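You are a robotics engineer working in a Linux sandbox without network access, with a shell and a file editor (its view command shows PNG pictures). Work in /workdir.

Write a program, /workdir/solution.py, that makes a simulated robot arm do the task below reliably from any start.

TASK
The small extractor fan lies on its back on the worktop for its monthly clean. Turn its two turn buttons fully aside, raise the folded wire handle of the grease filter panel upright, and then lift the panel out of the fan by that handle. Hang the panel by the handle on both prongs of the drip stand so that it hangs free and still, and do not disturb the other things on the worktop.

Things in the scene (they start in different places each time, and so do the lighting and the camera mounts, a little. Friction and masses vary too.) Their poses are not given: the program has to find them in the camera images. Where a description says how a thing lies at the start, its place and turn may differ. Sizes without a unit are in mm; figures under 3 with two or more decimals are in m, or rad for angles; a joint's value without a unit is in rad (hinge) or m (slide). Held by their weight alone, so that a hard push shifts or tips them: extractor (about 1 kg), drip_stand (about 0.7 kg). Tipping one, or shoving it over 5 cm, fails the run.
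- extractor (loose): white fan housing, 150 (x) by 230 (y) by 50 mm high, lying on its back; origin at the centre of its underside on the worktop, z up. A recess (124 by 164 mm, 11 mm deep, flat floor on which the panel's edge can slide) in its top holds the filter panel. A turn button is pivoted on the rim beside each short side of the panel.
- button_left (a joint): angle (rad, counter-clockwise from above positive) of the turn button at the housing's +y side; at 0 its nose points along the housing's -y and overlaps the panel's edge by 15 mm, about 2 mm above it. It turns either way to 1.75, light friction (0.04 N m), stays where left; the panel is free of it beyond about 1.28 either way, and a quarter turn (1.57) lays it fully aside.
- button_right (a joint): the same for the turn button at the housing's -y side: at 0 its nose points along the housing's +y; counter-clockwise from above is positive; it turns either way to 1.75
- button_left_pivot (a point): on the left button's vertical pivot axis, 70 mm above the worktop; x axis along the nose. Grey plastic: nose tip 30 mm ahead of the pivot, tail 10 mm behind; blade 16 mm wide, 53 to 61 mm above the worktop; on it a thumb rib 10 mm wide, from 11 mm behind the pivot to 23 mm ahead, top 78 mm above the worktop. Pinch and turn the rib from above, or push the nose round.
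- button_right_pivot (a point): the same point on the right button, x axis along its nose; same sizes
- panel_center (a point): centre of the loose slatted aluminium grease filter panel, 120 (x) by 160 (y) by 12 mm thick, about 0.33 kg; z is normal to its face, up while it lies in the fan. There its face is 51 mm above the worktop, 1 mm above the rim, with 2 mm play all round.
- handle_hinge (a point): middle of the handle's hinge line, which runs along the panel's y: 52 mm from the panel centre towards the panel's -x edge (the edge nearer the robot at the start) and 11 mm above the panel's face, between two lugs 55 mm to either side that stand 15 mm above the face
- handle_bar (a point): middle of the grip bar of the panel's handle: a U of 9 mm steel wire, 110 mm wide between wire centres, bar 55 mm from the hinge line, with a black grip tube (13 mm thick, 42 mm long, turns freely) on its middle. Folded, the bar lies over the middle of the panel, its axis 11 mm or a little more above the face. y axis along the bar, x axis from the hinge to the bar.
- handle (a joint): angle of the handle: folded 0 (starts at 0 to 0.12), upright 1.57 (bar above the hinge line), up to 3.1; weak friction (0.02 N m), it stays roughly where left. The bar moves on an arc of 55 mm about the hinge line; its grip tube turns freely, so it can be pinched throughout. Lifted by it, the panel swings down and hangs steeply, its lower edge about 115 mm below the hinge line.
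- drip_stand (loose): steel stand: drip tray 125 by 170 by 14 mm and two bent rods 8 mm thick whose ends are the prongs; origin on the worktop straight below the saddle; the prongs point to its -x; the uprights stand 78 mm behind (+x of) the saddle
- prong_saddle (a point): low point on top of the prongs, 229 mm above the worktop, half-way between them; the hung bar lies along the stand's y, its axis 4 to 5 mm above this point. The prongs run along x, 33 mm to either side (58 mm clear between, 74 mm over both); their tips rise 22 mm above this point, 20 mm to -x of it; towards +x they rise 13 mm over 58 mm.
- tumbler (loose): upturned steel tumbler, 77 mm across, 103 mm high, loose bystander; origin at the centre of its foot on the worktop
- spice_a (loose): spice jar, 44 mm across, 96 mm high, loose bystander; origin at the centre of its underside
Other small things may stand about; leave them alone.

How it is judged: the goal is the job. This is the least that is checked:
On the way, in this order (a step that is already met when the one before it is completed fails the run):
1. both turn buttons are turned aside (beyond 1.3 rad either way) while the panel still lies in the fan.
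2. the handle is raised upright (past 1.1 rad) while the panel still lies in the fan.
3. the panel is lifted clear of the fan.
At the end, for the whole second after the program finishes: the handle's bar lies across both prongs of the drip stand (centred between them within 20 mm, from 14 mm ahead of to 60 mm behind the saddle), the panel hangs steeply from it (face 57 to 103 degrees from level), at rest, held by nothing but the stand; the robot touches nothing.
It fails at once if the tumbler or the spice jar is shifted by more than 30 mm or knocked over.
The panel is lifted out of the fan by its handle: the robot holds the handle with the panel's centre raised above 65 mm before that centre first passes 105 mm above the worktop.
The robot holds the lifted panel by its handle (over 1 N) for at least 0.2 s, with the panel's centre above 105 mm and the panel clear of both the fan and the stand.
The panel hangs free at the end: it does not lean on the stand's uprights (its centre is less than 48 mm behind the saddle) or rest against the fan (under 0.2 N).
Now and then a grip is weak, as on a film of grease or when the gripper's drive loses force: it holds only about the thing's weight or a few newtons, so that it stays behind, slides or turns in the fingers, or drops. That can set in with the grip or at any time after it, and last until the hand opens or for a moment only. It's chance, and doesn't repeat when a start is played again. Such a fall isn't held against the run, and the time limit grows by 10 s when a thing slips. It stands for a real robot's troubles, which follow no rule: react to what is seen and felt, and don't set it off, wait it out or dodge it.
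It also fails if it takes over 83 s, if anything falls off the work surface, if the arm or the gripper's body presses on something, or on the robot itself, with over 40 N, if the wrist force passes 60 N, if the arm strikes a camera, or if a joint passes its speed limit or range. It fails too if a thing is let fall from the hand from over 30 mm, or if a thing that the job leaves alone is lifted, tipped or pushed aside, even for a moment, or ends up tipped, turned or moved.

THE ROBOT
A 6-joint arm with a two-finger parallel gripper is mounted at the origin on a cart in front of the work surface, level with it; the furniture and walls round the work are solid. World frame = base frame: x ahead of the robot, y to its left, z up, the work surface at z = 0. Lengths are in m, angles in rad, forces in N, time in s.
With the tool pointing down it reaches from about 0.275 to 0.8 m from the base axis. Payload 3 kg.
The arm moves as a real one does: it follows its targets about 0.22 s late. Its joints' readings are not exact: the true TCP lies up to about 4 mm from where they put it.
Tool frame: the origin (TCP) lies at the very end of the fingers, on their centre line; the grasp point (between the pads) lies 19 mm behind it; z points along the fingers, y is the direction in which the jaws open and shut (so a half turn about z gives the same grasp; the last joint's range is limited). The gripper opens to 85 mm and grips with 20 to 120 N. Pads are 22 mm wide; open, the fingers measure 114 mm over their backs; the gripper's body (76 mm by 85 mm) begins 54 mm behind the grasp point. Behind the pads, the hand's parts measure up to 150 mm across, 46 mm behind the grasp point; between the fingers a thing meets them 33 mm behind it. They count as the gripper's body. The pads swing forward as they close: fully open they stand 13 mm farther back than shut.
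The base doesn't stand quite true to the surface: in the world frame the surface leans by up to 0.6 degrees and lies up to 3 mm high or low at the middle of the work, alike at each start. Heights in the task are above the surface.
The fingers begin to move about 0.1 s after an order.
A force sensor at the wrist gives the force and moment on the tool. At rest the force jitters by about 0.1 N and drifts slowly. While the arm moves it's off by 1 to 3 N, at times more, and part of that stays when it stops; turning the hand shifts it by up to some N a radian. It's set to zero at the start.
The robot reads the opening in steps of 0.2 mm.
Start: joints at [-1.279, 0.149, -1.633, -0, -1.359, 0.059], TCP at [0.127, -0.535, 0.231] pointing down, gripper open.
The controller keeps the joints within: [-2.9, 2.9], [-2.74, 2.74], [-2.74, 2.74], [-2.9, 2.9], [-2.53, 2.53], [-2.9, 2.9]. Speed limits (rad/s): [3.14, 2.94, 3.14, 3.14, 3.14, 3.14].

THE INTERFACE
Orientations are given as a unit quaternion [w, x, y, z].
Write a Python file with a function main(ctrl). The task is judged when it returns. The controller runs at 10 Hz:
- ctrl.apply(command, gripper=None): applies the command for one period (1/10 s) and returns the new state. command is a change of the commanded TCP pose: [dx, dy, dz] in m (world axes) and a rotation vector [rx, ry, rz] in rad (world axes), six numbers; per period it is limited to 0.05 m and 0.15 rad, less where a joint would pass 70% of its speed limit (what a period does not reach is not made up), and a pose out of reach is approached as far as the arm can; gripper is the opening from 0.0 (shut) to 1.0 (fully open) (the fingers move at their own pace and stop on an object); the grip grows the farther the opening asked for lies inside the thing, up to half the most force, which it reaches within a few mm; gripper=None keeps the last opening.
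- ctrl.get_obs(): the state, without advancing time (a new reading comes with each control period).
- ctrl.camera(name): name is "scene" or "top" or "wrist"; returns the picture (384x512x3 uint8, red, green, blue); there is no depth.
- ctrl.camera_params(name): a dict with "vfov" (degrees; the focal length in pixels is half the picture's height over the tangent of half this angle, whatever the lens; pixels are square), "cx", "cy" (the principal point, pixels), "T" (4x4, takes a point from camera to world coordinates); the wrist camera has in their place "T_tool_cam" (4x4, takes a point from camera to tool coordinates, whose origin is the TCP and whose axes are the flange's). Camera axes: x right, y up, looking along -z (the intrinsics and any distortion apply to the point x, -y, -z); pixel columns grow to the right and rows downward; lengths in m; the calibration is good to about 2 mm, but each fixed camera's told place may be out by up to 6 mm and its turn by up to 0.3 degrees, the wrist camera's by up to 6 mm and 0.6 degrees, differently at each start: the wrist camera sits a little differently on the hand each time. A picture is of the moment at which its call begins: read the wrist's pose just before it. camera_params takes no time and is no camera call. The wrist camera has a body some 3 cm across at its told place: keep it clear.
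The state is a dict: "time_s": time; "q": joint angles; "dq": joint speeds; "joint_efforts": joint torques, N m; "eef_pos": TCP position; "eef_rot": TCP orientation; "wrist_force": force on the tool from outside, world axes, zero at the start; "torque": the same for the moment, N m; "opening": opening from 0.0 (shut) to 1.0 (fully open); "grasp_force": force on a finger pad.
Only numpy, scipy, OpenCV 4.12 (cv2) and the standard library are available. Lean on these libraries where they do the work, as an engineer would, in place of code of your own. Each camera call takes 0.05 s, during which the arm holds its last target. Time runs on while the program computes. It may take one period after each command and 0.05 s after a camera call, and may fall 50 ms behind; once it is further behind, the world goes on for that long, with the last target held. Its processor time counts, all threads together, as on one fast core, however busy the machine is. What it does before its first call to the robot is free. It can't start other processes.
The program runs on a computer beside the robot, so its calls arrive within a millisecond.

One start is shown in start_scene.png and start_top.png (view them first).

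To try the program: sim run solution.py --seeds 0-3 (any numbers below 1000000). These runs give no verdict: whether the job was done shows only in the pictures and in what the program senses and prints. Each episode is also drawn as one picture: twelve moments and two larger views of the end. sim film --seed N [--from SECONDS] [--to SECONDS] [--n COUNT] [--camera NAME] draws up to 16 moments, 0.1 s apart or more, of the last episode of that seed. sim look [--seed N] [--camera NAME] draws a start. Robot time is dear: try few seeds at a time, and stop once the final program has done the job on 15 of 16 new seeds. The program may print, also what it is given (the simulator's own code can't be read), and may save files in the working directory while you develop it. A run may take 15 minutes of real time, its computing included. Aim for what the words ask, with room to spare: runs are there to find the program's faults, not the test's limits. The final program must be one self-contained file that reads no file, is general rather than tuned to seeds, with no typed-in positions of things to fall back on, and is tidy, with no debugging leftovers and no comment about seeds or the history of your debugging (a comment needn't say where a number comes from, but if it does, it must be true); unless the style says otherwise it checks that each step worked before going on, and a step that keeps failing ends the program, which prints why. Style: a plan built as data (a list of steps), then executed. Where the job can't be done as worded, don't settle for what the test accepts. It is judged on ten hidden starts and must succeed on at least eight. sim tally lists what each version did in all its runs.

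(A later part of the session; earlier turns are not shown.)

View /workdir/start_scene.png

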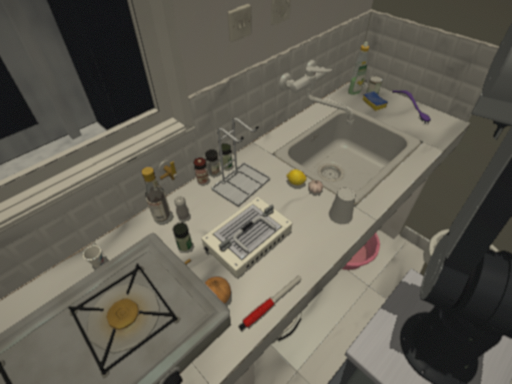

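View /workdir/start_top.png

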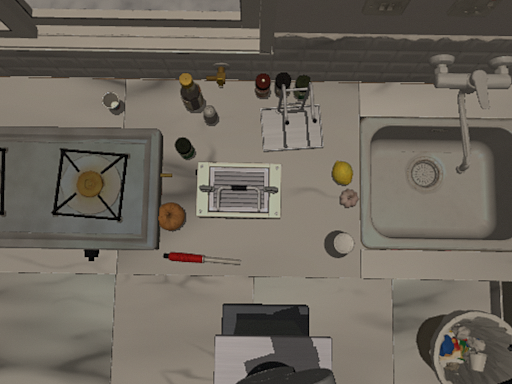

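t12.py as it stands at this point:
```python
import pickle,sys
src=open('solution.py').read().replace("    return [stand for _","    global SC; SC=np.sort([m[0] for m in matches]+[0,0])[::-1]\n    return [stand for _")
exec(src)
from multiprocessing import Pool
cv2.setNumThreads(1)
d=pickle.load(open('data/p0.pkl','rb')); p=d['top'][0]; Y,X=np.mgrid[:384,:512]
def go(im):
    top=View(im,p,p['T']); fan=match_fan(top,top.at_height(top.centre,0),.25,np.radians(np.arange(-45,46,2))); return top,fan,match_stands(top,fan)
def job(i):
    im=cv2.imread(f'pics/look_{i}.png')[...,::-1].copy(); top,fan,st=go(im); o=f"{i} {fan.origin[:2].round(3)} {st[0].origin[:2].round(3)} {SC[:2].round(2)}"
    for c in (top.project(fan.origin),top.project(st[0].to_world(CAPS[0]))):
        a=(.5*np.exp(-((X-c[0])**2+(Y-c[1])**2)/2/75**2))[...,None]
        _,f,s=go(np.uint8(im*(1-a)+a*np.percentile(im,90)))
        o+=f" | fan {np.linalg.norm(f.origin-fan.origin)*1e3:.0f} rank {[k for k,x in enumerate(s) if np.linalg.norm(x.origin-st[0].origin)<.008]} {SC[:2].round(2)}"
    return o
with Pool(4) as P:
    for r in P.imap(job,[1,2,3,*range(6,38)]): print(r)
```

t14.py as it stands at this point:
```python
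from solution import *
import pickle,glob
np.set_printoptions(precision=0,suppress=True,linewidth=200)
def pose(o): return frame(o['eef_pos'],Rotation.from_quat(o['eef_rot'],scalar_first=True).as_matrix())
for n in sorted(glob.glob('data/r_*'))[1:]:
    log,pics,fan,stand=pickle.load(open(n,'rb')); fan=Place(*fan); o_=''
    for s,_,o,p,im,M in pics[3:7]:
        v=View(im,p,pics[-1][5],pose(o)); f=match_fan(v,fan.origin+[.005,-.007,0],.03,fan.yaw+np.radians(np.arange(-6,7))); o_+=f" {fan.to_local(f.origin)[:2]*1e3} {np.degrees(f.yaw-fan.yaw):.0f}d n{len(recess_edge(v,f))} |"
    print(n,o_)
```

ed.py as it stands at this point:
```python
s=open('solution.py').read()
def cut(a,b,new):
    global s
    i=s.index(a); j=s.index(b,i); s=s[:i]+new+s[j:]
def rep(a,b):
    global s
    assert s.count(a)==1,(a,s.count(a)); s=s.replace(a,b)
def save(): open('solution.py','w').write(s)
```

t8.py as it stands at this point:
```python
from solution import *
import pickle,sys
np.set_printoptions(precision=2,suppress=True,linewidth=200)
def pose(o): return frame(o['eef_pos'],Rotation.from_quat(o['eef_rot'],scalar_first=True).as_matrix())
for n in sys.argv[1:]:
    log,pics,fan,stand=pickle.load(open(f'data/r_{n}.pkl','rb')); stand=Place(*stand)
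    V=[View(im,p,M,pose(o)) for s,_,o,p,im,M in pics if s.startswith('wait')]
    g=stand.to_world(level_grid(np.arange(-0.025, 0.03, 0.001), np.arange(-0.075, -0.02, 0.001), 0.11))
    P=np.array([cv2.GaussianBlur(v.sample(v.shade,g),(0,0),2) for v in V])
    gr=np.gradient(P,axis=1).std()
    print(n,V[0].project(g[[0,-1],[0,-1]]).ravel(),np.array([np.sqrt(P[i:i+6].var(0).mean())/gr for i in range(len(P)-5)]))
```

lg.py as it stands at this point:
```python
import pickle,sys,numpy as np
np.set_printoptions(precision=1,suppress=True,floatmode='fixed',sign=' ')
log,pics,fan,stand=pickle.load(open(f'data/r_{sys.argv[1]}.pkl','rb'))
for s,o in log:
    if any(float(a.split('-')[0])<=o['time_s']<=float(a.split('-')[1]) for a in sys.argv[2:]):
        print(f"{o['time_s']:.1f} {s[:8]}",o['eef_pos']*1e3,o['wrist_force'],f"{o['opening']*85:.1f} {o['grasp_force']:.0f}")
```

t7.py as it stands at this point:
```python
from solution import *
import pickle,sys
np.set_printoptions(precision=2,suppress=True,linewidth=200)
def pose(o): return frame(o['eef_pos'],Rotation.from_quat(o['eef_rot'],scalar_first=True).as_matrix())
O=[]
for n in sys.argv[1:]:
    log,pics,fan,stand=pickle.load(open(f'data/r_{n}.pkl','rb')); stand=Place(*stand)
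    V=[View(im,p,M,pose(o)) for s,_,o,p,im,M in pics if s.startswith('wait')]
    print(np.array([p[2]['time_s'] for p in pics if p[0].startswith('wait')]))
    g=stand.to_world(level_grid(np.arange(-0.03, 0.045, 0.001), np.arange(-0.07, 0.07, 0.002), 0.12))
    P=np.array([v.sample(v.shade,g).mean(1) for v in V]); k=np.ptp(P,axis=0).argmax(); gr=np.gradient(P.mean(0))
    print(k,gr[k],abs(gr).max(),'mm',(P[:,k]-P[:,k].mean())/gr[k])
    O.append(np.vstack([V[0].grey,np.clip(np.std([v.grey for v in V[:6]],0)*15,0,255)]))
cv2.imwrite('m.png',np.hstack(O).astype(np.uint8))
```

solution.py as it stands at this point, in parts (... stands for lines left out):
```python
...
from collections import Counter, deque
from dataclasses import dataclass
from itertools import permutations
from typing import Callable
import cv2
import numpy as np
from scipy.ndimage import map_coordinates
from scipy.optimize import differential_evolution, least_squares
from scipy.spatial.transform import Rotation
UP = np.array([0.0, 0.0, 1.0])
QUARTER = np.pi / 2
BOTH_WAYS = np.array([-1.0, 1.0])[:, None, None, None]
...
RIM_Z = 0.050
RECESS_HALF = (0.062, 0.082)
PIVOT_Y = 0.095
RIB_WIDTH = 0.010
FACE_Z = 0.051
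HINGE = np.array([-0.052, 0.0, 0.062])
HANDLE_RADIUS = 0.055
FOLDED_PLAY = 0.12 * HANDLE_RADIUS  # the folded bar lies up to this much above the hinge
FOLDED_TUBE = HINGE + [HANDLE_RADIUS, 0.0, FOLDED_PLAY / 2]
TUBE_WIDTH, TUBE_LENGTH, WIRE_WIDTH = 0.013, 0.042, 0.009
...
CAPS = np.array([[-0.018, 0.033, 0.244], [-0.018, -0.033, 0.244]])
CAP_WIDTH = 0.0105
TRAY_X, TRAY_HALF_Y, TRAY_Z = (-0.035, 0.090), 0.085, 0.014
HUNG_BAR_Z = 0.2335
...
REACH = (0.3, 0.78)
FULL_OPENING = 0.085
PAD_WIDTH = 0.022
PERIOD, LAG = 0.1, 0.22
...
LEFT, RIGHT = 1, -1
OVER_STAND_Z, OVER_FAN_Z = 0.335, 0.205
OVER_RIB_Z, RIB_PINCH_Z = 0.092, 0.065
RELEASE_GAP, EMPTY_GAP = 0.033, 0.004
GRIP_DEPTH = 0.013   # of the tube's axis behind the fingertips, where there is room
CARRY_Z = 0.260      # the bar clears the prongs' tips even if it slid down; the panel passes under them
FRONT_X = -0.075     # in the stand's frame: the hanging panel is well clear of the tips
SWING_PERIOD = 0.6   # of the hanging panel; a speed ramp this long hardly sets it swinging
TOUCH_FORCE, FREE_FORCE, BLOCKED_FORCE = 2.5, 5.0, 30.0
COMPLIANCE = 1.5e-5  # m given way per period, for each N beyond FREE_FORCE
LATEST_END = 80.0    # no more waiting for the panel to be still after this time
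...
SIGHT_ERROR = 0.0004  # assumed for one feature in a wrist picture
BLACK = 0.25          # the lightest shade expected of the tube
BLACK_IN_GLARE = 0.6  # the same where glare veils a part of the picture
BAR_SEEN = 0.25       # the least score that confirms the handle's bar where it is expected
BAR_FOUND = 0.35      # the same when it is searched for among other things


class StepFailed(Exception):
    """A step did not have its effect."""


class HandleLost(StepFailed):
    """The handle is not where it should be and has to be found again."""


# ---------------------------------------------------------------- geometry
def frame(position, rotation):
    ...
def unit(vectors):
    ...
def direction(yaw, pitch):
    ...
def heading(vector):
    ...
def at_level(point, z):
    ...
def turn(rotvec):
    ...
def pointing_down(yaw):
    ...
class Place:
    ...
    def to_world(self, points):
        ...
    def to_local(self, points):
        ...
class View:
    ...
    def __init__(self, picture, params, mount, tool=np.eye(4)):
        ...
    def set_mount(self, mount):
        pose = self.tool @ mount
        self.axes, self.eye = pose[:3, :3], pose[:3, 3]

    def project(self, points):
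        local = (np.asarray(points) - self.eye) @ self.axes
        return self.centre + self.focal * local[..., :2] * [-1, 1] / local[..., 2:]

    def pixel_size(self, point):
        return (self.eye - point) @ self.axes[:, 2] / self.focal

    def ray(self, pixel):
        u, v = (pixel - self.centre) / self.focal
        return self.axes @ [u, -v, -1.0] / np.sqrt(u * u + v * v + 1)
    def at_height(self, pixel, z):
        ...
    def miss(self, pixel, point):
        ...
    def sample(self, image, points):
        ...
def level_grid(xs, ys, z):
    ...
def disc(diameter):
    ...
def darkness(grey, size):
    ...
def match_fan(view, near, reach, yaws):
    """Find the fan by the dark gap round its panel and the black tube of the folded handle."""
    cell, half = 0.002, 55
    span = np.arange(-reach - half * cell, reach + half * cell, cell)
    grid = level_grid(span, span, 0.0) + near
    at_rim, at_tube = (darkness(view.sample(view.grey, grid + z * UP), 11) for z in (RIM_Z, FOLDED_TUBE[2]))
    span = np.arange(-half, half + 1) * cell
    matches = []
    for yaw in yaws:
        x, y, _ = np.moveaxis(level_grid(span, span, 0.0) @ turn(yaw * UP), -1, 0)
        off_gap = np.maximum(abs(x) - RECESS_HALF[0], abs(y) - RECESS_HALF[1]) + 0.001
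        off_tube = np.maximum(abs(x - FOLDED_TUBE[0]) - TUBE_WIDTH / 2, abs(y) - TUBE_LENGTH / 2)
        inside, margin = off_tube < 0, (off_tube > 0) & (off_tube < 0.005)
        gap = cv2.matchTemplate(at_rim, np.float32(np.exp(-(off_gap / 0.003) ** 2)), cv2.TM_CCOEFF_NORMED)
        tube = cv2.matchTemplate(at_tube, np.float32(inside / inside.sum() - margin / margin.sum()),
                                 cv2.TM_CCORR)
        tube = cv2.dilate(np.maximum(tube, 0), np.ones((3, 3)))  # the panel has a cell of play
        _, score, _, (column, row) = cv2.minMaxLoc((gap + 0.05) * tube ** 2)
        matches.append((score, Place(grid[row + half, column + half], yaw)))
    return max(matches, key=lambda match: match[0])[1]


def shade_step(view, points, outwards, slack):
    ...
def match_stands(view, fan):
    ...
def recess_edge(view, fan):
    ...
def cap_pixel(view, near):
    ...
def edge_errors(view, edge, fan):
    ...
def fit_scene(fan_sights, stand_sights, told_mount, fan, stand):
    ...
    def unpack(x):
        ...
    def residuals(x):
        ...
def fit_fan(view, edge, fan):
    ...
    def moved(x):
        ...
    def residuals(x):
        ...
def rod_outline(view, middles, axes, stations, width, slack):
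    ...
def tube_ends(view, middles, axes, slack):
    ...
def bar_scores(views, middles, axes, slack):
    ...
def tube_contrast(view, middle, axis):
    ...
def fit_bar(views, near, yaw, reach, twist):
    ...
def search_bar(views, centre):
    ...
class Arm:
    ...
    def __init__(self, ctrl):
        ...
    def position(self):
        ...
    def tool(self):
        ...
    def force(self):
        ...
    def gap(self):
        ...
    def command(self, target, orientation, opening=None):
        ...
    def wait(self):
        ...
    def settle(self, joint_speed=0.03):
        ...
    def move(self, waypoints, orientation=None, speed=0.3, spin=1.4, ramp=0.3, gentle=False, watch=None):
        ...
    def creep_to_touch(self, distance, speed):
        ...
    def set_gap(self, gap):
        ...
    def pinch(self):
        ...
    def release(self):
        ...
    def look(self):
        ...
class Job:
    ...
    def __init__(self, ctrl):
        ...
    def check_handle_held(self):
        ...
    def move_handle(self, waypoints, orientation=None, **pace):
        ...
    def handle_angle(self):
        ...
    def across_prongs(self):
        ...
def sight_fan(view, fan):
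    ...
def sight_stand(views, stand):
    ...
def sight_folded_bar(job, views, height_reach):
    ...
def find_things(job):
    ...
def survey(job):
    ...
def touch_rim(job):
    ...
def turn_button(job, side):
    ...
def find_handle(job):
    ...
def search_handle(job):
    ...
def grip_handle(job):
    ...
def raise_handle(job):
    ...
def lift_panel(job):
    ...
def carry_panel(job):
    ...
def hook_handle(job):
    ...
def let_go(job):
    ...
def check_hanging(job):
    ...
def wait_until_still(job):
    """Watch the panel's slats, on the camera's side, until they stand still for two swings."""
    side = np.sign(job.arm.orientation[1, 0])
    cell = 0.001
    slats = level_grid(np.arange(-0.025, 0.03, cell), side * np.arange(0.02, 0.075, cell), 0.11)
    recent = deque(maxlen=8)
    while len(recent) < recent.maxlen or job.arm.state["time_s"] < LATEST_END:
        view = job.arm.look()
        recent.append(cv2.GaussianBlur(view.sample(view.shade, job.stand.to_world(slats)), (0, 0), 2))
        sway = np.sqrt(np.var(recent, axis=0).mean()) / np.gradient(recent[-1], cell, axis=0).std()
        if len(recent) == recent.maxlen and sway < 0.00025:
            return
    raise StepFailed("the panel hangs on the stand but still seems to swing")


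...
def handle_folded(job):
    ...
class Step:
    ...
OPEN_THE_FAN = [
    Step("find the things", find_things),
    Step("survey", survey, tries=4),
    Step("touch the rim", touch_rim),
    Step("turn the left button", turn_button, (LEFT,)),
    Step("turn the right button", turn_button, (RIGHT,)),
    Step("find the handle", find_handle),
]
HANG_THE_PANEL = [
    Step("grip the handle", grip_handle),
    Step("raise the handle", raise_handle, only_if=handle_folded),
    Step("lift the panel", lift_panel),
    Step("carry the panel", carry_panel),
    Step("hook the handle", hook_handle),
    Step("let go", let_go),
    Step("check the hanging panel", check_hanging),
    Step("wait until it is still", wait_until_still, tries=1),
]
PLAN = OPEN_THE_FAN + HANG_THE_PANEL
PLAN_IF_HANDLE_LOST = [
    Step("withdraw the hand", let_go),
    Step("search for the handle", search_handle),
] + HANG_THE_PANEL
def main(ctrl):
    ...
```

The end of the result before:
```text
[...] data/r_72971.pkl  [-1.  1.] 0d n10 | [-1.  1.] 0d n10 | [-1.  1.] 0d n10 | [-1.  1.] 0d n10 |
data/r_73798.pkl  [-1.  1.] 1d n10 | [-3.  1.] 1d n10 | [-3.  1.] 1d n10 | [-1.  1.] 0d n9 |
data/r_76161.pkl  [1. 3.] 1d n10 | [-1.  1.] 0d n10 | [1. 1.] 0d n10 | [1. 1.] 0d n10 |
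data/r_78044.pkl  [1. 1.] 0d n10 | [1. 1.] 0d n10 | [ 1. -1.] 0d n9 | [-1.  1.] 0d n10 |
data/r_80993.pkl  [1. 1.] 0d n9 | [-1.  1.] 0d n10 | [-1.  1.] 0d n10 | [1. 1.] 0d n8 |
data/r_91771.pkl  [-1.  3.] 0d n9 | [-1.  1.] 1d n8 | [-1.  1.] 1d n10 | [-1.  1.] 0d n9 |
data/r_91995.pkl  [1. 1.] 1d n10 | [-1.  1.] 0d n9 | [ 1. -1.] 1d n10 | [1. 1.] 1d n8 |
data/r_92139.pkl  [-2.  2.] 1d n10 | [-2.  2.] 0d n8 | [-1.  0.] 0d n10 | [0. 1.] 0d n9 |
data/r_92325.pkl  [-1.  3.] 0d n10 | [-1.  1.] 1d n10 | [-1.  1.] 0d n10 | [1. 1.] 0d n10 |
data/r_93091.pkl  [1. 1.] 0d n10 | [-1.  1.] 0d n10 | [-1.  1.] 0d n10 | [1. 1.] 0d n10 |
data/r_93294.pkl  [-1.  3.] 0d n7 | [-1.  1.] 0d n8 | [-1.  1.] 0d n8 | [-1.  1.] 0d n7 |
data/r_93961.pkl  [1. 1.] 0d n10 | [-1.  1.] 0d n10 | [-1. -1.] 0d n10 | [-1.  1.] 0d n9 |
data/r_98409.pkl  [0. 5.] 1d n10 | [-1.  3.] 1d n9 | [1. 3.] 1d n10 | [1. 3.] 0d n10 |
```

```bash
cd /workdir; sed -i 's/cv2.minMaxLoc((gap + 0.05) \* tube \*\* 2)/cv2.minMaxLoc(gap * tube)/' solution.py; export OMP_NUM_THREADS=1 OPENBLAS_NUM_THREADS=1; python3 t12.py > o.txt; grep -o "fan [0-9]*" o.txt | sort | uniq -c; grep "^22 " o.txt; python3 t14.py; awk 'length>110' solution.py; python3 - <<'E'
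import ast,re
s=open('solution.py').read(); t=ast.parse(s)
names=[n.name for n in ast.walk(t) if isinstance(n,(ast.FunctionDef,ast.ClassDef))]+[n.id for a in t.body if isinstance(a,ast.Assign) for x in a.targets for n in ast.walk(x) if isinstance(n,ast.Name)]
print('unused',[n for n in names if len(re.findall(r'\b'+n+r'\b',s))<2])
E
```

```text
     69 fan 0
      1 fan 2
22 [0.475 0.125] [0.667 0.079] [1.73 1.59] | fan 0 rank [0] [1.61 1.44] | fan 0 rank [1] [1.46 1.42]
data/r_62948.pkl  [1. 3.] 1d n10 | [-1.  1.] 1d n10 | [1. 1.] 1d n10 | [1. 1.] 0d n10 |
data/r_65836.pkl  [-1.  1.] 1d n10 | [-1.  1.] 0d n10 | [-1. -1.] 1d n10 | [-1. -1.] 0d n10 |
data/r_65982.pkl  [1. 1.] 0d n10 | [-1.  1.] 0d n10 | [-1.  1.] 1d n10 | [1. 1.] 0d n10 |
data/r_67252.pkl  [-1.  1.] 0d n10 | [-1.  1.] 1d n10 | [-1. -1.] 0d n10 | [-1.  1.] 0d n10 |
data/r_68381.pkl  [-1.  1.] 0d n9 | [-1.  1.] 1d n10 | [-1.  1.] 0d n10 | [-1.  1.] 0d n10 |
data/r_69298.pkl  [-1.  1.] 0d n10 | [-1. -1.] 0d n10 | [-1. -1.] 0d n10 | [-1.  1.] 0d n10 |
data/r_72971.pkl  [-1.  1.] 0d n10 | [-1.  1.] 0d n10 | [-1.  1.] 0d n10 | [-1.  1.] 0d n10 |
data/r_73798.pkl  [-1.  1.] 1d n10 | [-3.  1.] 1d n10 | [-3.  1.] 1d n10 | [-1.  1.] 0d n9 |
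data/r_76161.pkl  [1. 3.] 0d n10 | [-1.  1.] 0d n10 | [1. 1.] 0d n10 | [1. 1.] 0d n10 |
data/r_78044.pkl  [1. 1.] 0d n10 | [1. 1.] 0d n10 | [ 1. -1.] 0d n9 | [1. 1.] 0d n10 |
data/r_80993.pkl  [1. 1.] 0d n9 | [-1.  1.] 0d n10 | [-1.  1.] 0d n10 | [1. 1.] 0d n8 |
data/r_91771.pkl  [-1.  3.] 0d n9 | [-1.  1.] 1d n8 | [-1.  1.] 1d n10 | [-1.  1.] 0d n9 |
data/r_91995.pkl  [1. 1.] 1d n10 | [-1.  1.] 0d n9 | [ 1. -1.] 1d n10 | [1. 1.] 1d n8 |
data/r_92139.pkl  [-2.  2.] 1d n10 | [-2.  2.] 0d n8 | [-1.  0.] 0d n10 | [0. 1.] 0d n9 |
data/r_92325.pkl  [-1.  3.] 0d n10 | [-1.  1.] 1d n10 | [-1.  1.] 0d n10 | [1. 1.] 0d n10 |
data/r_93091.pkl  [1. 1.] 0d n10 | [-1.  1.] 0d n10 | [-1.  1.] 0d n10 | [1. 1.] 0d n10 |
data/r_93294.pkl  [-1.  3.] 0d n7 | [-1.  1.] 0d n8 | [-1.  1.] 0d n8 | [-1.  1.] 0d n7 |
data/r_93961.pkl  [1. 1.] 0d n10 | [-1.  1.] 0d n10 | [-1. -1.] 0d n10 | [-1.  1.] 0d n9 |
data/r_98409.pkl  [0. 5.] 1d n10 | [-1.  3.] 1d n9 | [1. 3.] 1d n10 | [1. 3.] 0d n10 |
unused ['main', 'pixel_size']
```

```bash
cd /workdir; python3 - <<'E'
from ed import *
cut("    def pixel_size","    def ray(","")
save()
E
md5sum solution.py; for r in 300-303 304-307; do sim run solution.py --seeds $r | grep -v "printed\|drawn" | sed 's/(forces.*limit)//'; done
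```

```text
f29f02d4b1281a831e1456260e811d45  solution.py
seed 300: ran (58.61 s, 0.51 s of it while the program computed)
  peaks : {'wrist_N': 18.03, 'joint_speed': 0.46}
    The panel hangs on the drip stand.
seed 301: ran (48.71 s, 0.71 s of it while the program computed)
  peaks : {'wrist_N': 19.76, 'joint_speed': 0.46}
    The panel hangs on the drip stand.
seed 302: ran (47.08 s, 0.83 s of it while the program computed)
  peaks : {'wrist_N': 15.79, 'joint_speed': 0.45}
    The panel hangs on the drip stand.
seed 303: ran (49.05 s, 0.65 s of it while the program computed)
  peaks : {'wrist_N': 15.49, 'joint_speed': 0.46}
    The panel hangs on the drip stand.
4 run
seed 304: ran (74.23 s, 0.78 s of it while the program computed)
  peaks : {'wrist_N': 17.65, 'joint_speed': 0.46}
    The panel hangs on the drip stand.
seed 305: ran (47.33 s, 0.63 s of it while the program computed)
  peaks : {'wrist_N': 16.92, 'joint_speed': 0.46}
    The panel hangs on the drip stand.
seed 306: ran (48.9 s, 0.65 s of it while the program computed)
  peaks : {'wrist_N': 18.35, 'joint_speed': 0.46}
    The panel hangs on the drip stand.
seed 307: ran (47.25 s, 0.6 s of it while the program computed)
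  peaks : {'wrist_N': 18.75, 'joint_speed': 0.46}
    The panel hangs on the drip stand.
4 run
```

```bash
cd /workdir; (cat solution.py; echo 'LATEST_END=50'; cat harness.py) > dev.py; sim run dev.py --seeds 304 | cut -c1-200 | tail -14; N=$(ls -t data | head -1 | tr -dc 0-9); python3 t8.py $N; python3 lg.py $N 32.5-41.5; python3 t7.py $N | tail -3
```

View /workdir/m.png

```text
     26.9 find the handle        F  2.9 fz -0.3 gap 85.0 fan [486.8  22.    2.9] -0.354 stand [647.6 -36.6   0.1] -0.143 tube [ 3.1 -0.2 66.6] [0.3468 0.9379 0.    ] d 0.0
     29.7 grip the handle        F  2.5 fz -0.3 gap 10.6  tube [ 3.2 -0.2 66.6] [0.3468 0.9379 0.    ] d 12.3
     31.7 raise the handle       F 11.2 fz 10.4 gap 10.6 
     34.4 lift the panel         F 10.7 fz -4.0 gap 10.4 
     35.9 carry the panel        F  5.1 fz -4.5 gap 10.4 
     40.4 hook the handle        F  4.9 fz  2.9 gap 10.6  bar [  2.1   0.  238.2]
     41.6 let go                 F  3.2 fz -0.3 gap 33.0 
     43.9 check the hanging pane F  1.9 fz  0.2 gap 85.0  bar [  2.2   2.4 230.7]
     50.1 wait until it is still F  0.4 fz -0.1 gap 85.0 
    At 50.1 s 'wait until it is still' failed: the panel hangs on the stand but still seems to swing.
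    Giving up, as 'wait until it is still' keeps failing.
    data/r_61852.pkl
seed 304 drawn, picture: /workdir/pics/film_48_304.png
1 run
61852 [273.68  59.62 214.15 121.04] [0.34 0.31 0.31 0.37 0.39 0.38 0.41 0.34 0.37 0.33 0.3  0.42 0.42 0.44 0.51 0.52 0.48 0.46 0.44 0.43 0.36 0.28 0.3  0.34 0.34 0.33 0.31 0.34 0.33 0.29 0.29 0.32 0.31 0.28 0.3  0.35]
32.5 lift the [ 450.3   36.8  133.0] [ 0.4 -0.6 -2.6] 10.6 59
32.6 lift the [ 454.6   34.9  140.6] [-0.4  0.5 -4.0] 10.6 59
32.7 lift the [ 458.6   33.1  148.1] [ 1.3  0.4 -2.1] 10.6 59
32.8 lift the [ 462.1   31.5  154.3] [ 1.1  0.9 -2.8] 10.6 59
32.9 lift the [ 465.4   29.9  160.3] [-0.5 -0.1 -2.9] 10.6 59
33.0 lift the [ 469.0   28.5  166.8] [ 0.1  0.3 -3.3] 10.6 59
33.1 lift the [ 472.5   27.2  173.5] [-0.0 -1.3 -3.6] 10.6 59
33.2 lift the [ 476.0   25.9  180.4] [-0.8 -0.4 -3.2] 10.6 59
33.3 lift the [ 479.2   24.4  187.4] [ 0.2 -0.2 -3.8] 10.6 58
33.4 lift the [ 481.7   23.4  194.5] [ 0.3 -0.1 -3.8] 10.6 58
33.5 lift the [ 483.7   22.6  201.6] [-0.2 -0.8 -4.3] 10.6 58
33.6 lift the [ 485.0   22.1  208.2] [-1.2 -0.1 -4.5] 10.6 58
33.7 lift the [ 485.7   21.7  214.4] [ 0.6  0.4 -4.5] 10.6 58
33.8 lift the [ 486.1   21.6  221.3] [-0.1 -0.3 -4.5] 10.4 58
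33.9 lift the [ 486.6   21.5  230.3] [ 0.6 -0.7 -4.5] 10.4 58
34.0 lift the [ 487.0   21.5  239.0] [ 0.8 -0.5 -5.0] 10.4 58
34.1 lift the [ 487.0   21.5  246.1] [-0.8  0.4 -4.6] 10.4 58
34.2 lift the [ 486.9   21.5  251.5] [-0.9  0.3 -4.6] 10.4 58
34.3 lift the [ 486.8   21.5  255.5] [-0.1  0.1 -3.9] 10.4 58
34.4 lift the [ 486.8   21.5  258.2] [-0.0  0.2 -4.0] 10.4 58
34.5 carry th [ 486.9   21.5  259.7] [-0.4 -0.0 -4.3] 10.4 58
34.6 carry th [ 487.6   21.2  261.0] [-0.2 -0.2 -3.8] 10.4 58
34.7 carry th [ 489.7   20.0  263.6] [-1.0  0.6 -3.7] 10.4 59
34.8 carry th [ 493.5   18.0  264.7] [-0.9  0.4 -3.8] 10.4 58
34.9 carry th [ 498.8   15.1  263.4] [-0.4  0.9 -4.0] 10.4 58
35.0 carry th [ 505.8   11.2  262.1] [-0.8  0.2 -5.0] 10.4 58
35.1 carry th [ 514.7    6.3  261.6] [-0.4  0.1 -4.1] 10.4 58
35.2 carry th [ 524.7    0.8  261.6] [ 0.1  1.0 -4.4] 10.4 58
35.3 carry th [535.2  -5.0 261.6] [ 0.8 -1.7 -4.0] 10.4 59
35.4 carry th [545.3 -10.6 261.5] [ 0.1  0.4 -4.2] 10.4 58
35.5 carry th [554.0 -15.5 261.3] [-0.1 -0.2 -3.8] 10.4 58
35.6 carry th [561.0 -19.5 260.9] [-0.2  1.0 -3.6] 10.4 58
35.7 carry th [566.3 -22.6 260.7] [-0.6 -0.9 -3.7] 10.4 58
35.8 carry th [570.0 -24.6 260.6] [ 0.0  0.4 -4.2] 10.4 59
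35.9 carry th [571.9 -25.7 260.5] [-0.4  0.5 -4.5] 10.4 59
36.0 hook the [572.8 -26.1 260.6] [ 0.2 -0.3 -4.0] 10.4 59
36.1 hook the [573.5 -26.3 260.8] [-0.2  0.0 -3.9] 10.4 58
36.2 hook the [574.7 -26.4 260.9] [-0.1 -0.1 -4.5] 10.4 58
36.3 hook the [576.7 -26.8 260.9] [-0.5 -0.2 -4.4] 10.4 58
36.4 hook the [579.7 -27.2 260.9] [-0.7 -0.3 -3.7] 10.4 59
36.5 hook the [583.6 -27.8 260.9] [-0.4  0.1 -3.9] 10.4 59
36.6 hook the [588.5 -28.5 260.9] [ 0.4 -0.2 -3.8] 10.4 59
36.7 hook the [594.0 -29.3 260.8] [-0.5 -0.8 -4.6] 10.4 59
36.8 hook the [599.7 -30.2 260.8] [ 0.3 -0.6 -4.8] 10.4 58
36.9 hook the [605.4 -31.0 260.7] [ 0.4  0.8 -4.3] 10.4 58
37.0 hook the [611.2 -31.8 260.7] [-0.4  0.1 -3.6] 10.4 58
37.1 hook the [617.0 -32.7 260.7] [-0.3  0.8 -4.3] 10.4 59
37.2 hook the [622.9 -33.5 260.7] [ 0.1 -0.2 -4.4] 10.4 59
37.3 hook the [628.8 -34.3 260.8] [ 0.1 -0.1 -3.5] 10.4 59
37.4 hook the [634.3 -35.1 260.7] [-0.2 -0.1 -4.3] 10.4 59
37.5 hook the [639.0 -35.8 260.6] [-0.5 -0.3 -4.8] 10.4 58
37.6 hook the [642.8 -36.4 260.5] [-0.6 -0.3 -4.6] 10.4 58
37.7 hook the [645.8 -36.8 260.5] [-0.1  0.3 -3.9] 10.4 58
37.8 hook the [647.7 -36.7 260.4] [-0.3  0.5 -4.1] 10.4 58
37.9 hook the [648.8 -36.8 260.4] [-0.1  0.2 -4.2] 10.4 59
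38.0 hook the [649.1 -36.9 260.2] [-0.3  0.1 -3.7] 10.4 59
38.1 hook the [649.1 -36.9 259.7] [-0.2 -0.1 -4.0] 10.4 59
38.2 hook the [649.1 -36.9 259.2] [-0.4  0.2 -4.0] 10.4 58
38.3 hook the [651.0 -36.9 258.1] [-0.1  0.2 -3.4] 10.4 59
38.4 hook the [650.8 -36.9 253.5] [-0.2 -0.1 -4.4] 10.4 59
38.5 hook the [650.0 -36.9 248.3] [-0.1  0.7 -4.4] 10.4 59
38.6 hook the [649.8 -36.9 244.1] [-0.8  0.3 -4.4] 10.4 59
38.7 hook the [649.7 -36.9 241.1] [-0.1 -0.1 -3.9] 10.4 59
38.8 hook the [649.6 -36.9 239.1] [ 0.1  0.2 -4.3] 10.4 58
38.9 hook the [649.6 -36.9 238.0] [-0.5  0.0 -4.0] 10.4 58
39.0 hook the [649.6 -36.9 237.5] [-0.3  0.0 -3.9] 10.4 59
39.1 hook the [649.7 -36.9 237.0] [-0.2  0.3 -4.1] 10.4 59
39.2 hook the [649.7 -36.9 236.2] [-0.4  0.1 -4.0] 10.4 59
39.3 hook the [649.6 -36.9 235.2] [-0.2  0.2 -3.8] 10.4 59
39.4 hook the [649.6 -36.9 234.2] [-0.3 -0.3 -4.0] 10.4 59
39.5 hook the [649.6 -36.9 233.2] [ 0.1  0.1 -3.9] 10.4 58
39.6 hook the [649.6 -36.9 232.2] [-0.1 -0.2 -4.3] 10.4 59
39.7 hook the [649.6 -36.9 231.2] [-0.3 -0.1 -4.4] 10.4 59
39.8 hook the [649.6 -36.9 230.2] [-0.2  0.0 -3.9] 10.4 59
39.9 hook the [649.6 -36.9 229.2] [ 0.1  0.0 -3.8] 10.4 59
40.0 hook the [649.6 -36.9 228.2] [-0.3 -0.2 -3.9] 10.4 59
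40.1 hook the [649.6 -36.9 227.2] [-0.1  0.1 -3.9] 10.4 59
40.2 hook the [649.6 -36.9 226.3] [-0.5  0.0 -0.2] 10.4 59
40.3 hook the [649.7 -36.9 226.1] [-1.7  0.1  2.8] 10.6 59
40.4 hook the [649.7 -36.9 226.1] [-1.5  0.1  2.9] 10.6 59
40.5 let go [649.7 -36.9 226.1] [-1.4  0.1  2.9] 10.6 59
40.6 let go [649.7 -36.9 226.0] [-0.2 -0.2  0.2] 23.8 0
40.7 let go [649.7 -37.2 226.1] [-0.1 -0.0 -0.1] 33.0 0
40.8 let go [649.7 -37.4 226.1] [-0.2  0.0  0.1] 33.0 0
40.9 let go [649.0 -37.3 226.2] [ 0.4 -0.2 -0.5] 33.0 0
41.0 let go [647.9 -37.4 230.4] [-0.8 -0.1 -0.5] 33.0 0
41.1 let go [648.7 -37.3 240.4] [ 0.4 -0.7 -0.8] 33.0 0
41.2 let go [649.4 -37.4 257.4] [ 0.4  0.7 -0.5] 33.0 0
41.3 let go [650.0 -37.4 277.7] [ 1.7 -1.2  0.7] 33.0 0
41.4 let go [650.4 -37.4 296.9] [ 0.9 -0.8  0.8] 33.0 0
 49.06 49.21 49.36 49.51 49.66 49.81 49.96 50.11]
22 0.1082585 0.12625416 mm [-0.03  0.15  0.19  0.2   0.22  0.19  0.13  0.16  0.14 -0.05 -0.02 -0.04 -0.04 -0.03 -0.05 -0.05 -0.04 -0.04 -0.03 -0.04 -0.05 -0.05 -0.01 -0.04 -0.03 -0.03 -0.05 -0.04 -0.04 -0.04 -0.02 -0.05 -0.07
 -0.04 -0.01 -0.05 -0.07 -0.06 -0.04 -0.07 -0.05]
```

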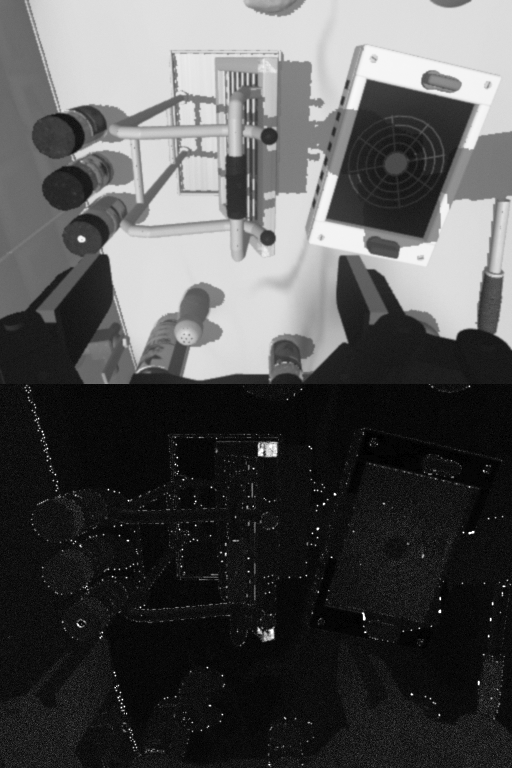

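```bash
cd /workdir; sed -i '$d' t8.py; cat >> t8.py <<'E'
    print(n,np.array([np.sqrt(P[i:i+8].var(0).mean())/gr for i in range(0,len(P)-7,2)]))
    print('  p75',np.array([np.percentile(P[i:i+8].std(0),75)/np.percentile(abs(np.gradient(P[i+7],axis=0)),75) for i in range(0,len(P)-7,2)]))
E
python3 t8.py 61852 80993 93294 93091 65982 69298 72971 98409 73798 92325 67252
```

```text
61852 [0.34 0.38 0.39 0.41 0.36 0.39 0.47 0.47 0.45 0.41 0.35 0.34 0.32 0.32 0.32 0.29 0.32]
  p75 [0.08 0.13 0.18 0.16 0.12 0.03 0.03 0.04 0.03 0.04 0.04 0.03 0.03 0.03 0.04 0.04 0.04]
80993 [1.35 1.34 1.33 1.33 1.28 1.21 1.13 1.02 0.95 0.87 0.83 0.79 0.75 0.68 0.59 0.5  0.43 0.33 0.3  0.28]
  p75 [1.39 1.37 1.53 1.5  1.53 1.25 1.25 1.05 1.01 0.78 0.79 0.8  0.73 0.71 0.57 0.5  0.38 0.3  0.23 0.12]
93294 [2.35 2.29 2.28 2.13 2.13 2.08 2.15 2.14 2.11 2.11 2.08 2.08 1.97 1.86 1.66 1.66 1.67 1.73 1.76 1.68 1.58 1.53]
  p75 [2.46 2.21 2.56 2.17 2.29 2.23 2.21 2.34 2.02 2.23 1.91 2.13 1.87 2.   1.8  1.84 1.74 1.72 1.91 1.53 1.57 1.42]
93091 [0.97 0.9  0.79 0.68 0.57 0.44 0.36]
  p75 [0.9  0.85 0.73 0.62 0.5  0.39 0.31]
65982 [0.64 0.52 0.44 0.38 0.29]
  p75 [0.63 0.5  0.4  0.35 0.27]
69298 [0.62 0.55 0.47 0.4  0.3  0.24]
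  p75 [0.53 0.48 0.41 0.37 0.28 0.18]
72971 [0.39 0.37 0.32 0.22]
  p75 [0.4  0.38 0.3  0.16]
98409 [0.48 0.45 0.39 0.33 0.3  0.21]
  p75 [0.48 0.4  0.32 0.25 0.15 0.04]
73798 [0.38 0.33 0.27]
  p75 [0.32 0.23 0.1 ]
92325 [0.35 0.27 0.14]
  p75 [0.34 0.25 0.07]
67252 [0.33 0.24]
  p75 [0.33 0.24]
```

```bash
cd /workdir; python3 - <<'E'
from ed import *
rep("        sway = np.sqrt(np.var(recent, axis=0).mean()) / np.gradient(recent[-1], cell, axis=0).std()\n        if len(recent) == recent.maxlen and sway < 0.00025:\n",
"""        change = np.percentile(np.std(recent, axis=0), 75)
        slope = np.percentile(np.abs(np.gradient(recent[-1], cell, axis=0)), 75)
        if len(recent) == recent.maxlen and change < STILL * slope:
""")
rep("\n\nclass StepFailed","STILL = 0.00025       # the sway under which the hanging panel counts as still\n\n\nclass StepFailed")
save()
E
md5sum solution.py; for r in 400-403 404-407; do sim run solution.py --seeds $r | grep -v "printed\|drawn" | sed 's/(forces.*limit)//'; done
```

```text
f225906f9cd2dadc63ec48dc8ed806b1  solution.py
seed 400: ran (47.13 s, 0.58 s of it while the program computed)
  peaks : {'wrist_N': 14.92, 'joint_speed': 0.46}
    The panel hangs on the drip stand.
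seed 401: ran (48.15 s, 0.65 s of it while the program computed)
  peaks : {'wrist_N': 19.05, 'joint_speed': 0.45}
    The panel hangs on the drip stand.
seed 402: ran (46.47 s, 0.92 s of it while the program computed)
  peaks : {'wrist_N': 14.39, 'joint_speed': 0.46}
    The panel hangs on the drip stand.
seed 403: ran (47.18 s, 1.02 s of it while the program computed)
  peaks : {'wrist_N': 16.53, 'joint_speed': 0.45}
    The panel hangs on the drip stand.
4 run
seed 404: ran (46.55 s, 0.8 s of it while the program computed)
  peaks : {'wrist_N': 16.38, 'joint_speed': 0.46}
    The panel hangs on the drip stand.
seed 405: ran (47.91 s, 0.71 s of it while the program computed)
  peaks : {'wrist_N': 16.66, 'joint_speed': 0.46}
    The panel hangs on the drip stand.
seed 406: ran (47.86 s, 0.71 s of it while the program computed)
  peaks : {'wrist_N': 16.36, 'joint_speed': 0.46}
    The panel hangs on the drip stand.
seed 407: ran (49.26 s, 0.66 s of it while the program computed)
  peaks : {'wrist_N': 17.79, 'joint_speed': 0.46}
    The panel hangs on the drip stand.
4 run
```

```bash
cd /workdir; for r in 408-411 412-415; do sim run solution.py --seeds $r | grep -v "printed\|drawn" | sed 's/(forces.*limit)//'; done; python3 -c "
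import cv2,numpy as np,glob
F=[cv2.imread(glob.glob(f'pics/film_*_{i}.png')[0]) for i in range(400,416)]
I=[cv2.resize(f[675:,:600],(480,360),interpolation=cv2.INTER_AREA) for f in F]
cv2.imwrite('m.png',np.vstack([np.hstack(I[i:i+4]) for i in range(0,16,4)]))"
```

View /workdir/m.png

```text
seed 408: ran (46.71 s, 0.56 s of it while the program computed)
  peaks : {'wrist_N': 16.04, 'joint_speed': 0.46}
    The panel hangs on the drip stand.
seed 409: ran (47.88 s, 0.53 s of it while the program computed)
  peaks : {'wrist_N': 16.2, 'joint_speed': 0.46}
    The panel hangs on the drip stand.
seed 410: ran (48.62 s, 0.67 s of it while the program computed)
  peaks : {'wrist_N': 16.36, 'joint_speed': 0.46}
    The panel hangs on the drip stand.
seed 411: ran (48.48 s, 0.88 s of it while the program computed)
  peaks : {'wrist_N': 15.98, 'joint_speed': 0.45}
    The panel hangs on the drip stand.
4 run
seed 412: ran (46.81 s, 0.56 s of it while the program computed)
  peaks : {'wrist_N': 17.99, 'joint_speed': 0.46}
    The panel hangs on the drip stand.
seed 413: ran (48.08 s, 0.92 s of it while the program computed)
  peaks : {'wrist_N': 16.53, 'joint_speed': 0.46}
    The panel hangs on the drip stand.
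seed 414: ran (48.17 s, 0.92 s of it while the program computed)
  peaks : {'wrist_N': 16.83, 'joint_speed': 0.46}
    The panel hangs on the drip stand.
seed 415: ran (49.18 s, 0.68 s of it while the program computed)
  peaks : {'wrist_N': 19.51, 'joint_speed': 0.46}
    The panel hangs on the drip stand.
4 run
```

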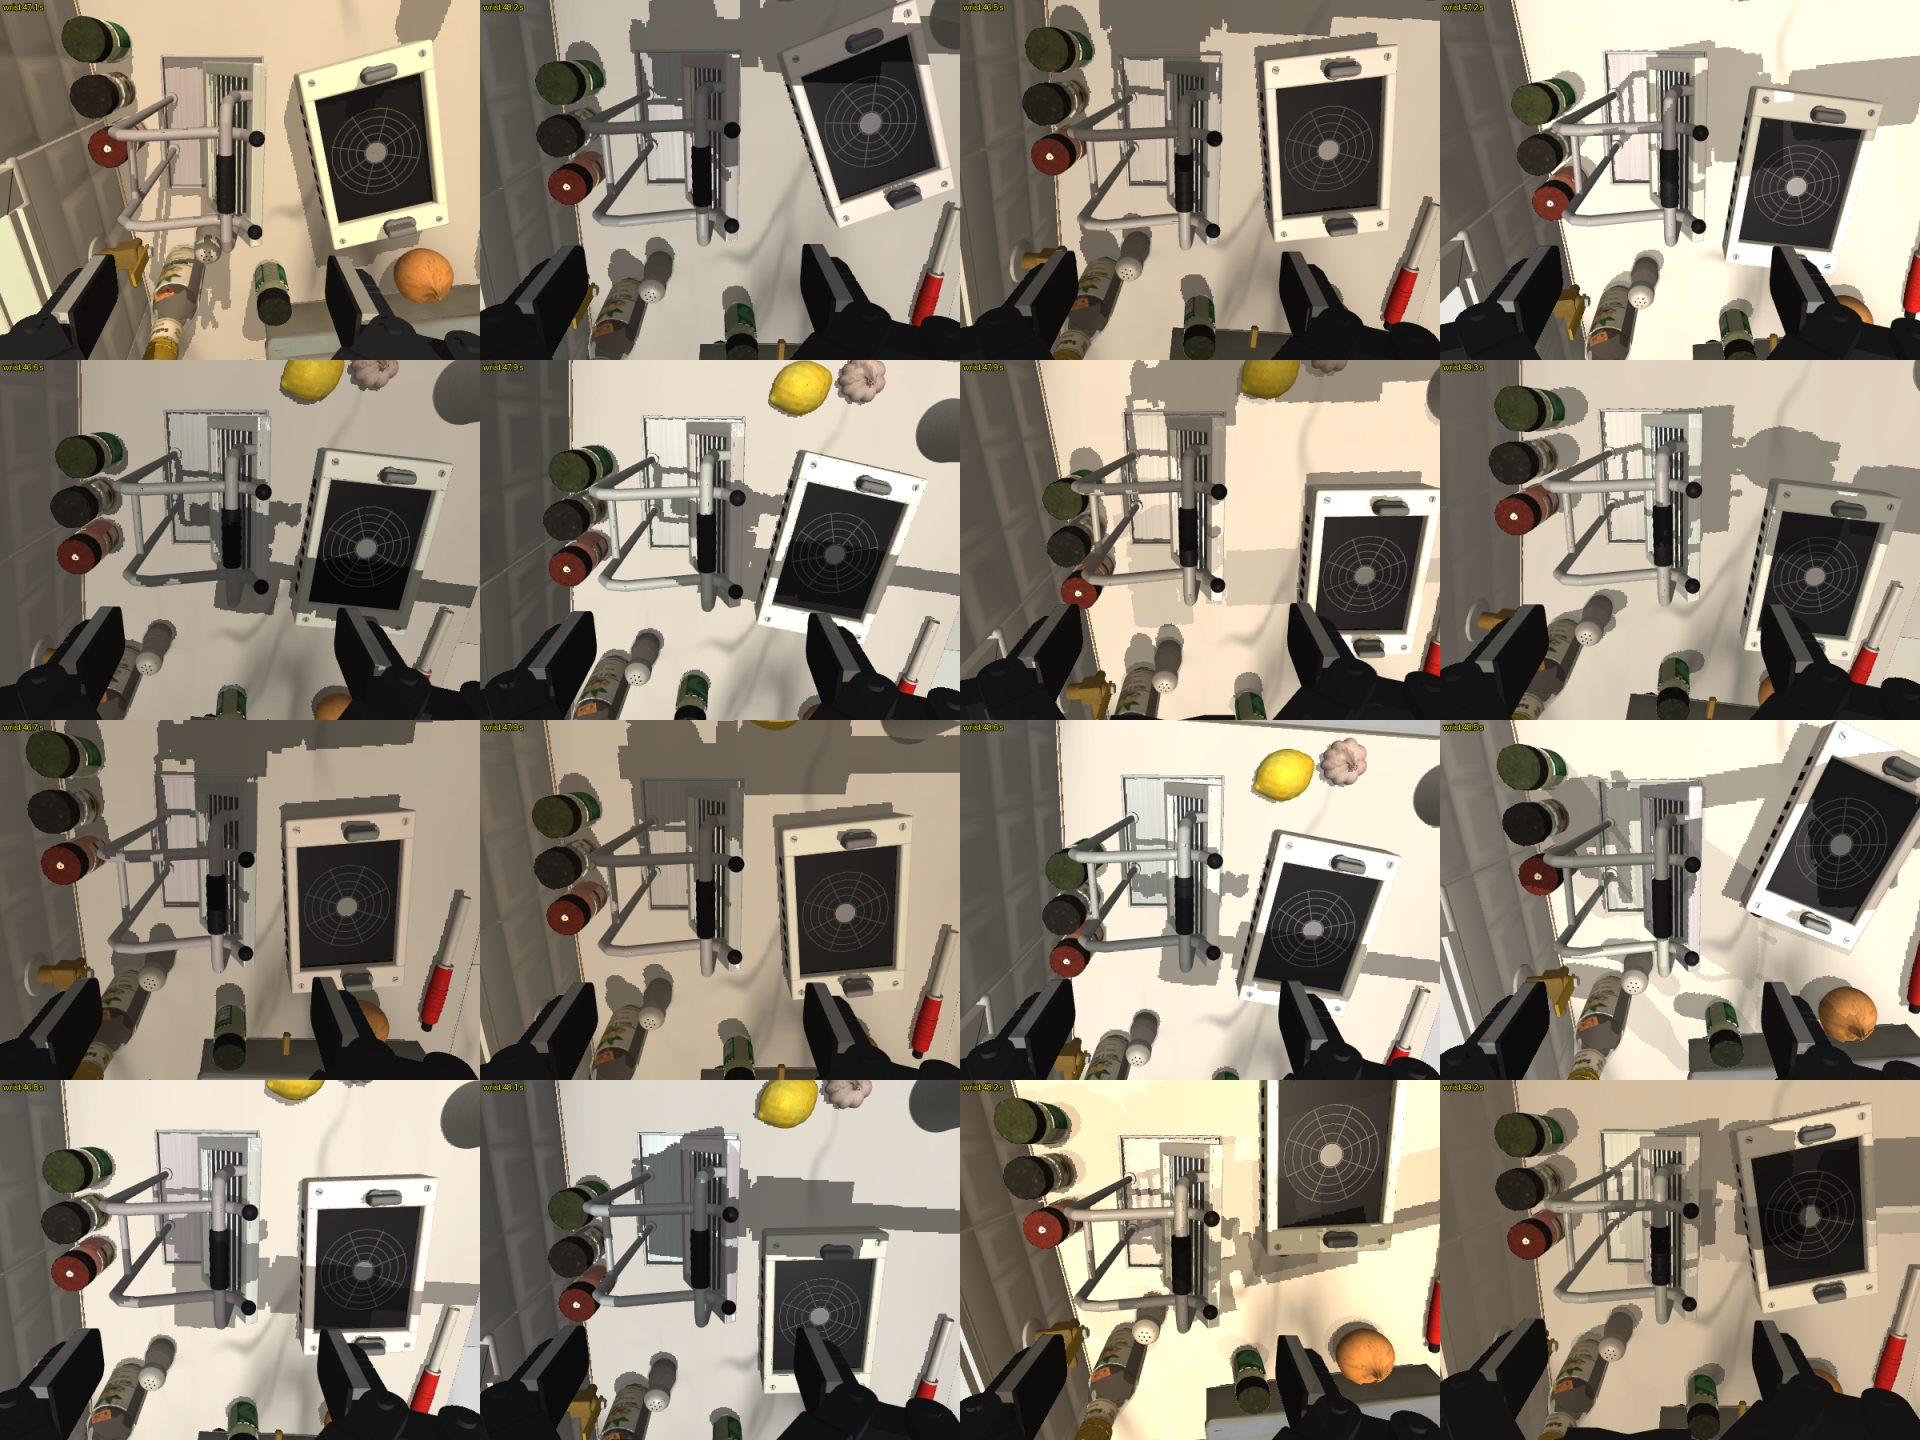

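```bash
cd /workdir; sim tally; md5sum solution.py; wc -l solution.py; grep -n "seed\|open(\|pickle\|print(" solution.py; mkdir -p dev && mv base.py dev.py dev_inj.py ed.py harness.py inj.* lg.py old.py part_*.py probe*.py pv.py t[0-9]*.py m*.png o.txt data dev/; ls
```

```text
versions 1-3: 4 runs
version 4, dev_inj.py: 4 runs, on seeds 1-4; peak wrist force 19 N, highest fall 74 mm, largest shift of a thing to be left alone 0 mm
version 5, dev_inj.py: 3 runs, on seeds 5-7; peak wrist force 17 N, highest fall 74 mm, largest shift of a thing to be left alone 0 mm
version 6, dev.py: 6 runs, on seeds 8-13; peak wrist force 19 N, highest fall 0 mm, largest shift of a thing to be left alone 0 mm
version 7, dev_inj.py: 4 runs, on seeds 3,16,20,25; peak wrist force 56 N, highest fall 89 mm, largest shift of a thing to be left alone 0 mm
version 8, dev_inj.py: 3 runs, on seeds 25,33-34; peak wrist force 18 N, highest fall 85 mm, largest shift of a thing to be left alone 0 mm
version 9, solution.py: 8 runs, on seeds 100-107; peak wrist force 18 N, highest fall 0 mm, largest shift of a thing to be left alone 0 mm
version 10, dev.py: 1 runs, on seeds 106; peak wrist force 1 N, highest fall 0 mm, largest shift of a thing to be left alone 0 mm
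version 11, solution.py: 5 runs, on seeds 106,200-203; peak wrist force 17 N, highest fall 0 mm, largest shift of a thing to be left alone 0 mm
version 12, dev.py: 1 runs, on seeds 203; peak wrist force 14 N, highest fall 0 mm, largest shift of a thing to be left alone 0 mm
version 13, solution.py: 8 runs, on seeds 300-307; peak wrist force 20 N, highest fall 0 mm, largest shift of a thing to be left alone 0 mm
version 14, dev.py: 1 runs, on seeds 304; peak wrist force 18 N, highest fall 0 mm, largest shift of a thing to be left alone 0 mm
version 15, solution.py as it stands: 16 runs, on seeds 400-415; peak wrist force 20 N, highest fall 0 mm, largest shift of a thing to be left alone 0 mm
f225906f9cd2dadc63ec48dc8ed806b1  solution.py
815 solution.py
348:                                 tol=0.003, polish=False, vectorized=True, updating="deferred", seed=0)
718:        print("The handle slipped out over the prongs; looking whether they caught it.")
808:            print(f"At {job.arm.state['time_s']:.1f} s '{step.name}' failed: {failure}.")
811:                print(f"Giving up, as '{step.name}' keeps failing.")
815:    print("The panel hangs on the drip stand.")
dev
pics
solution.py
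start_scene.png
start_top.png
```

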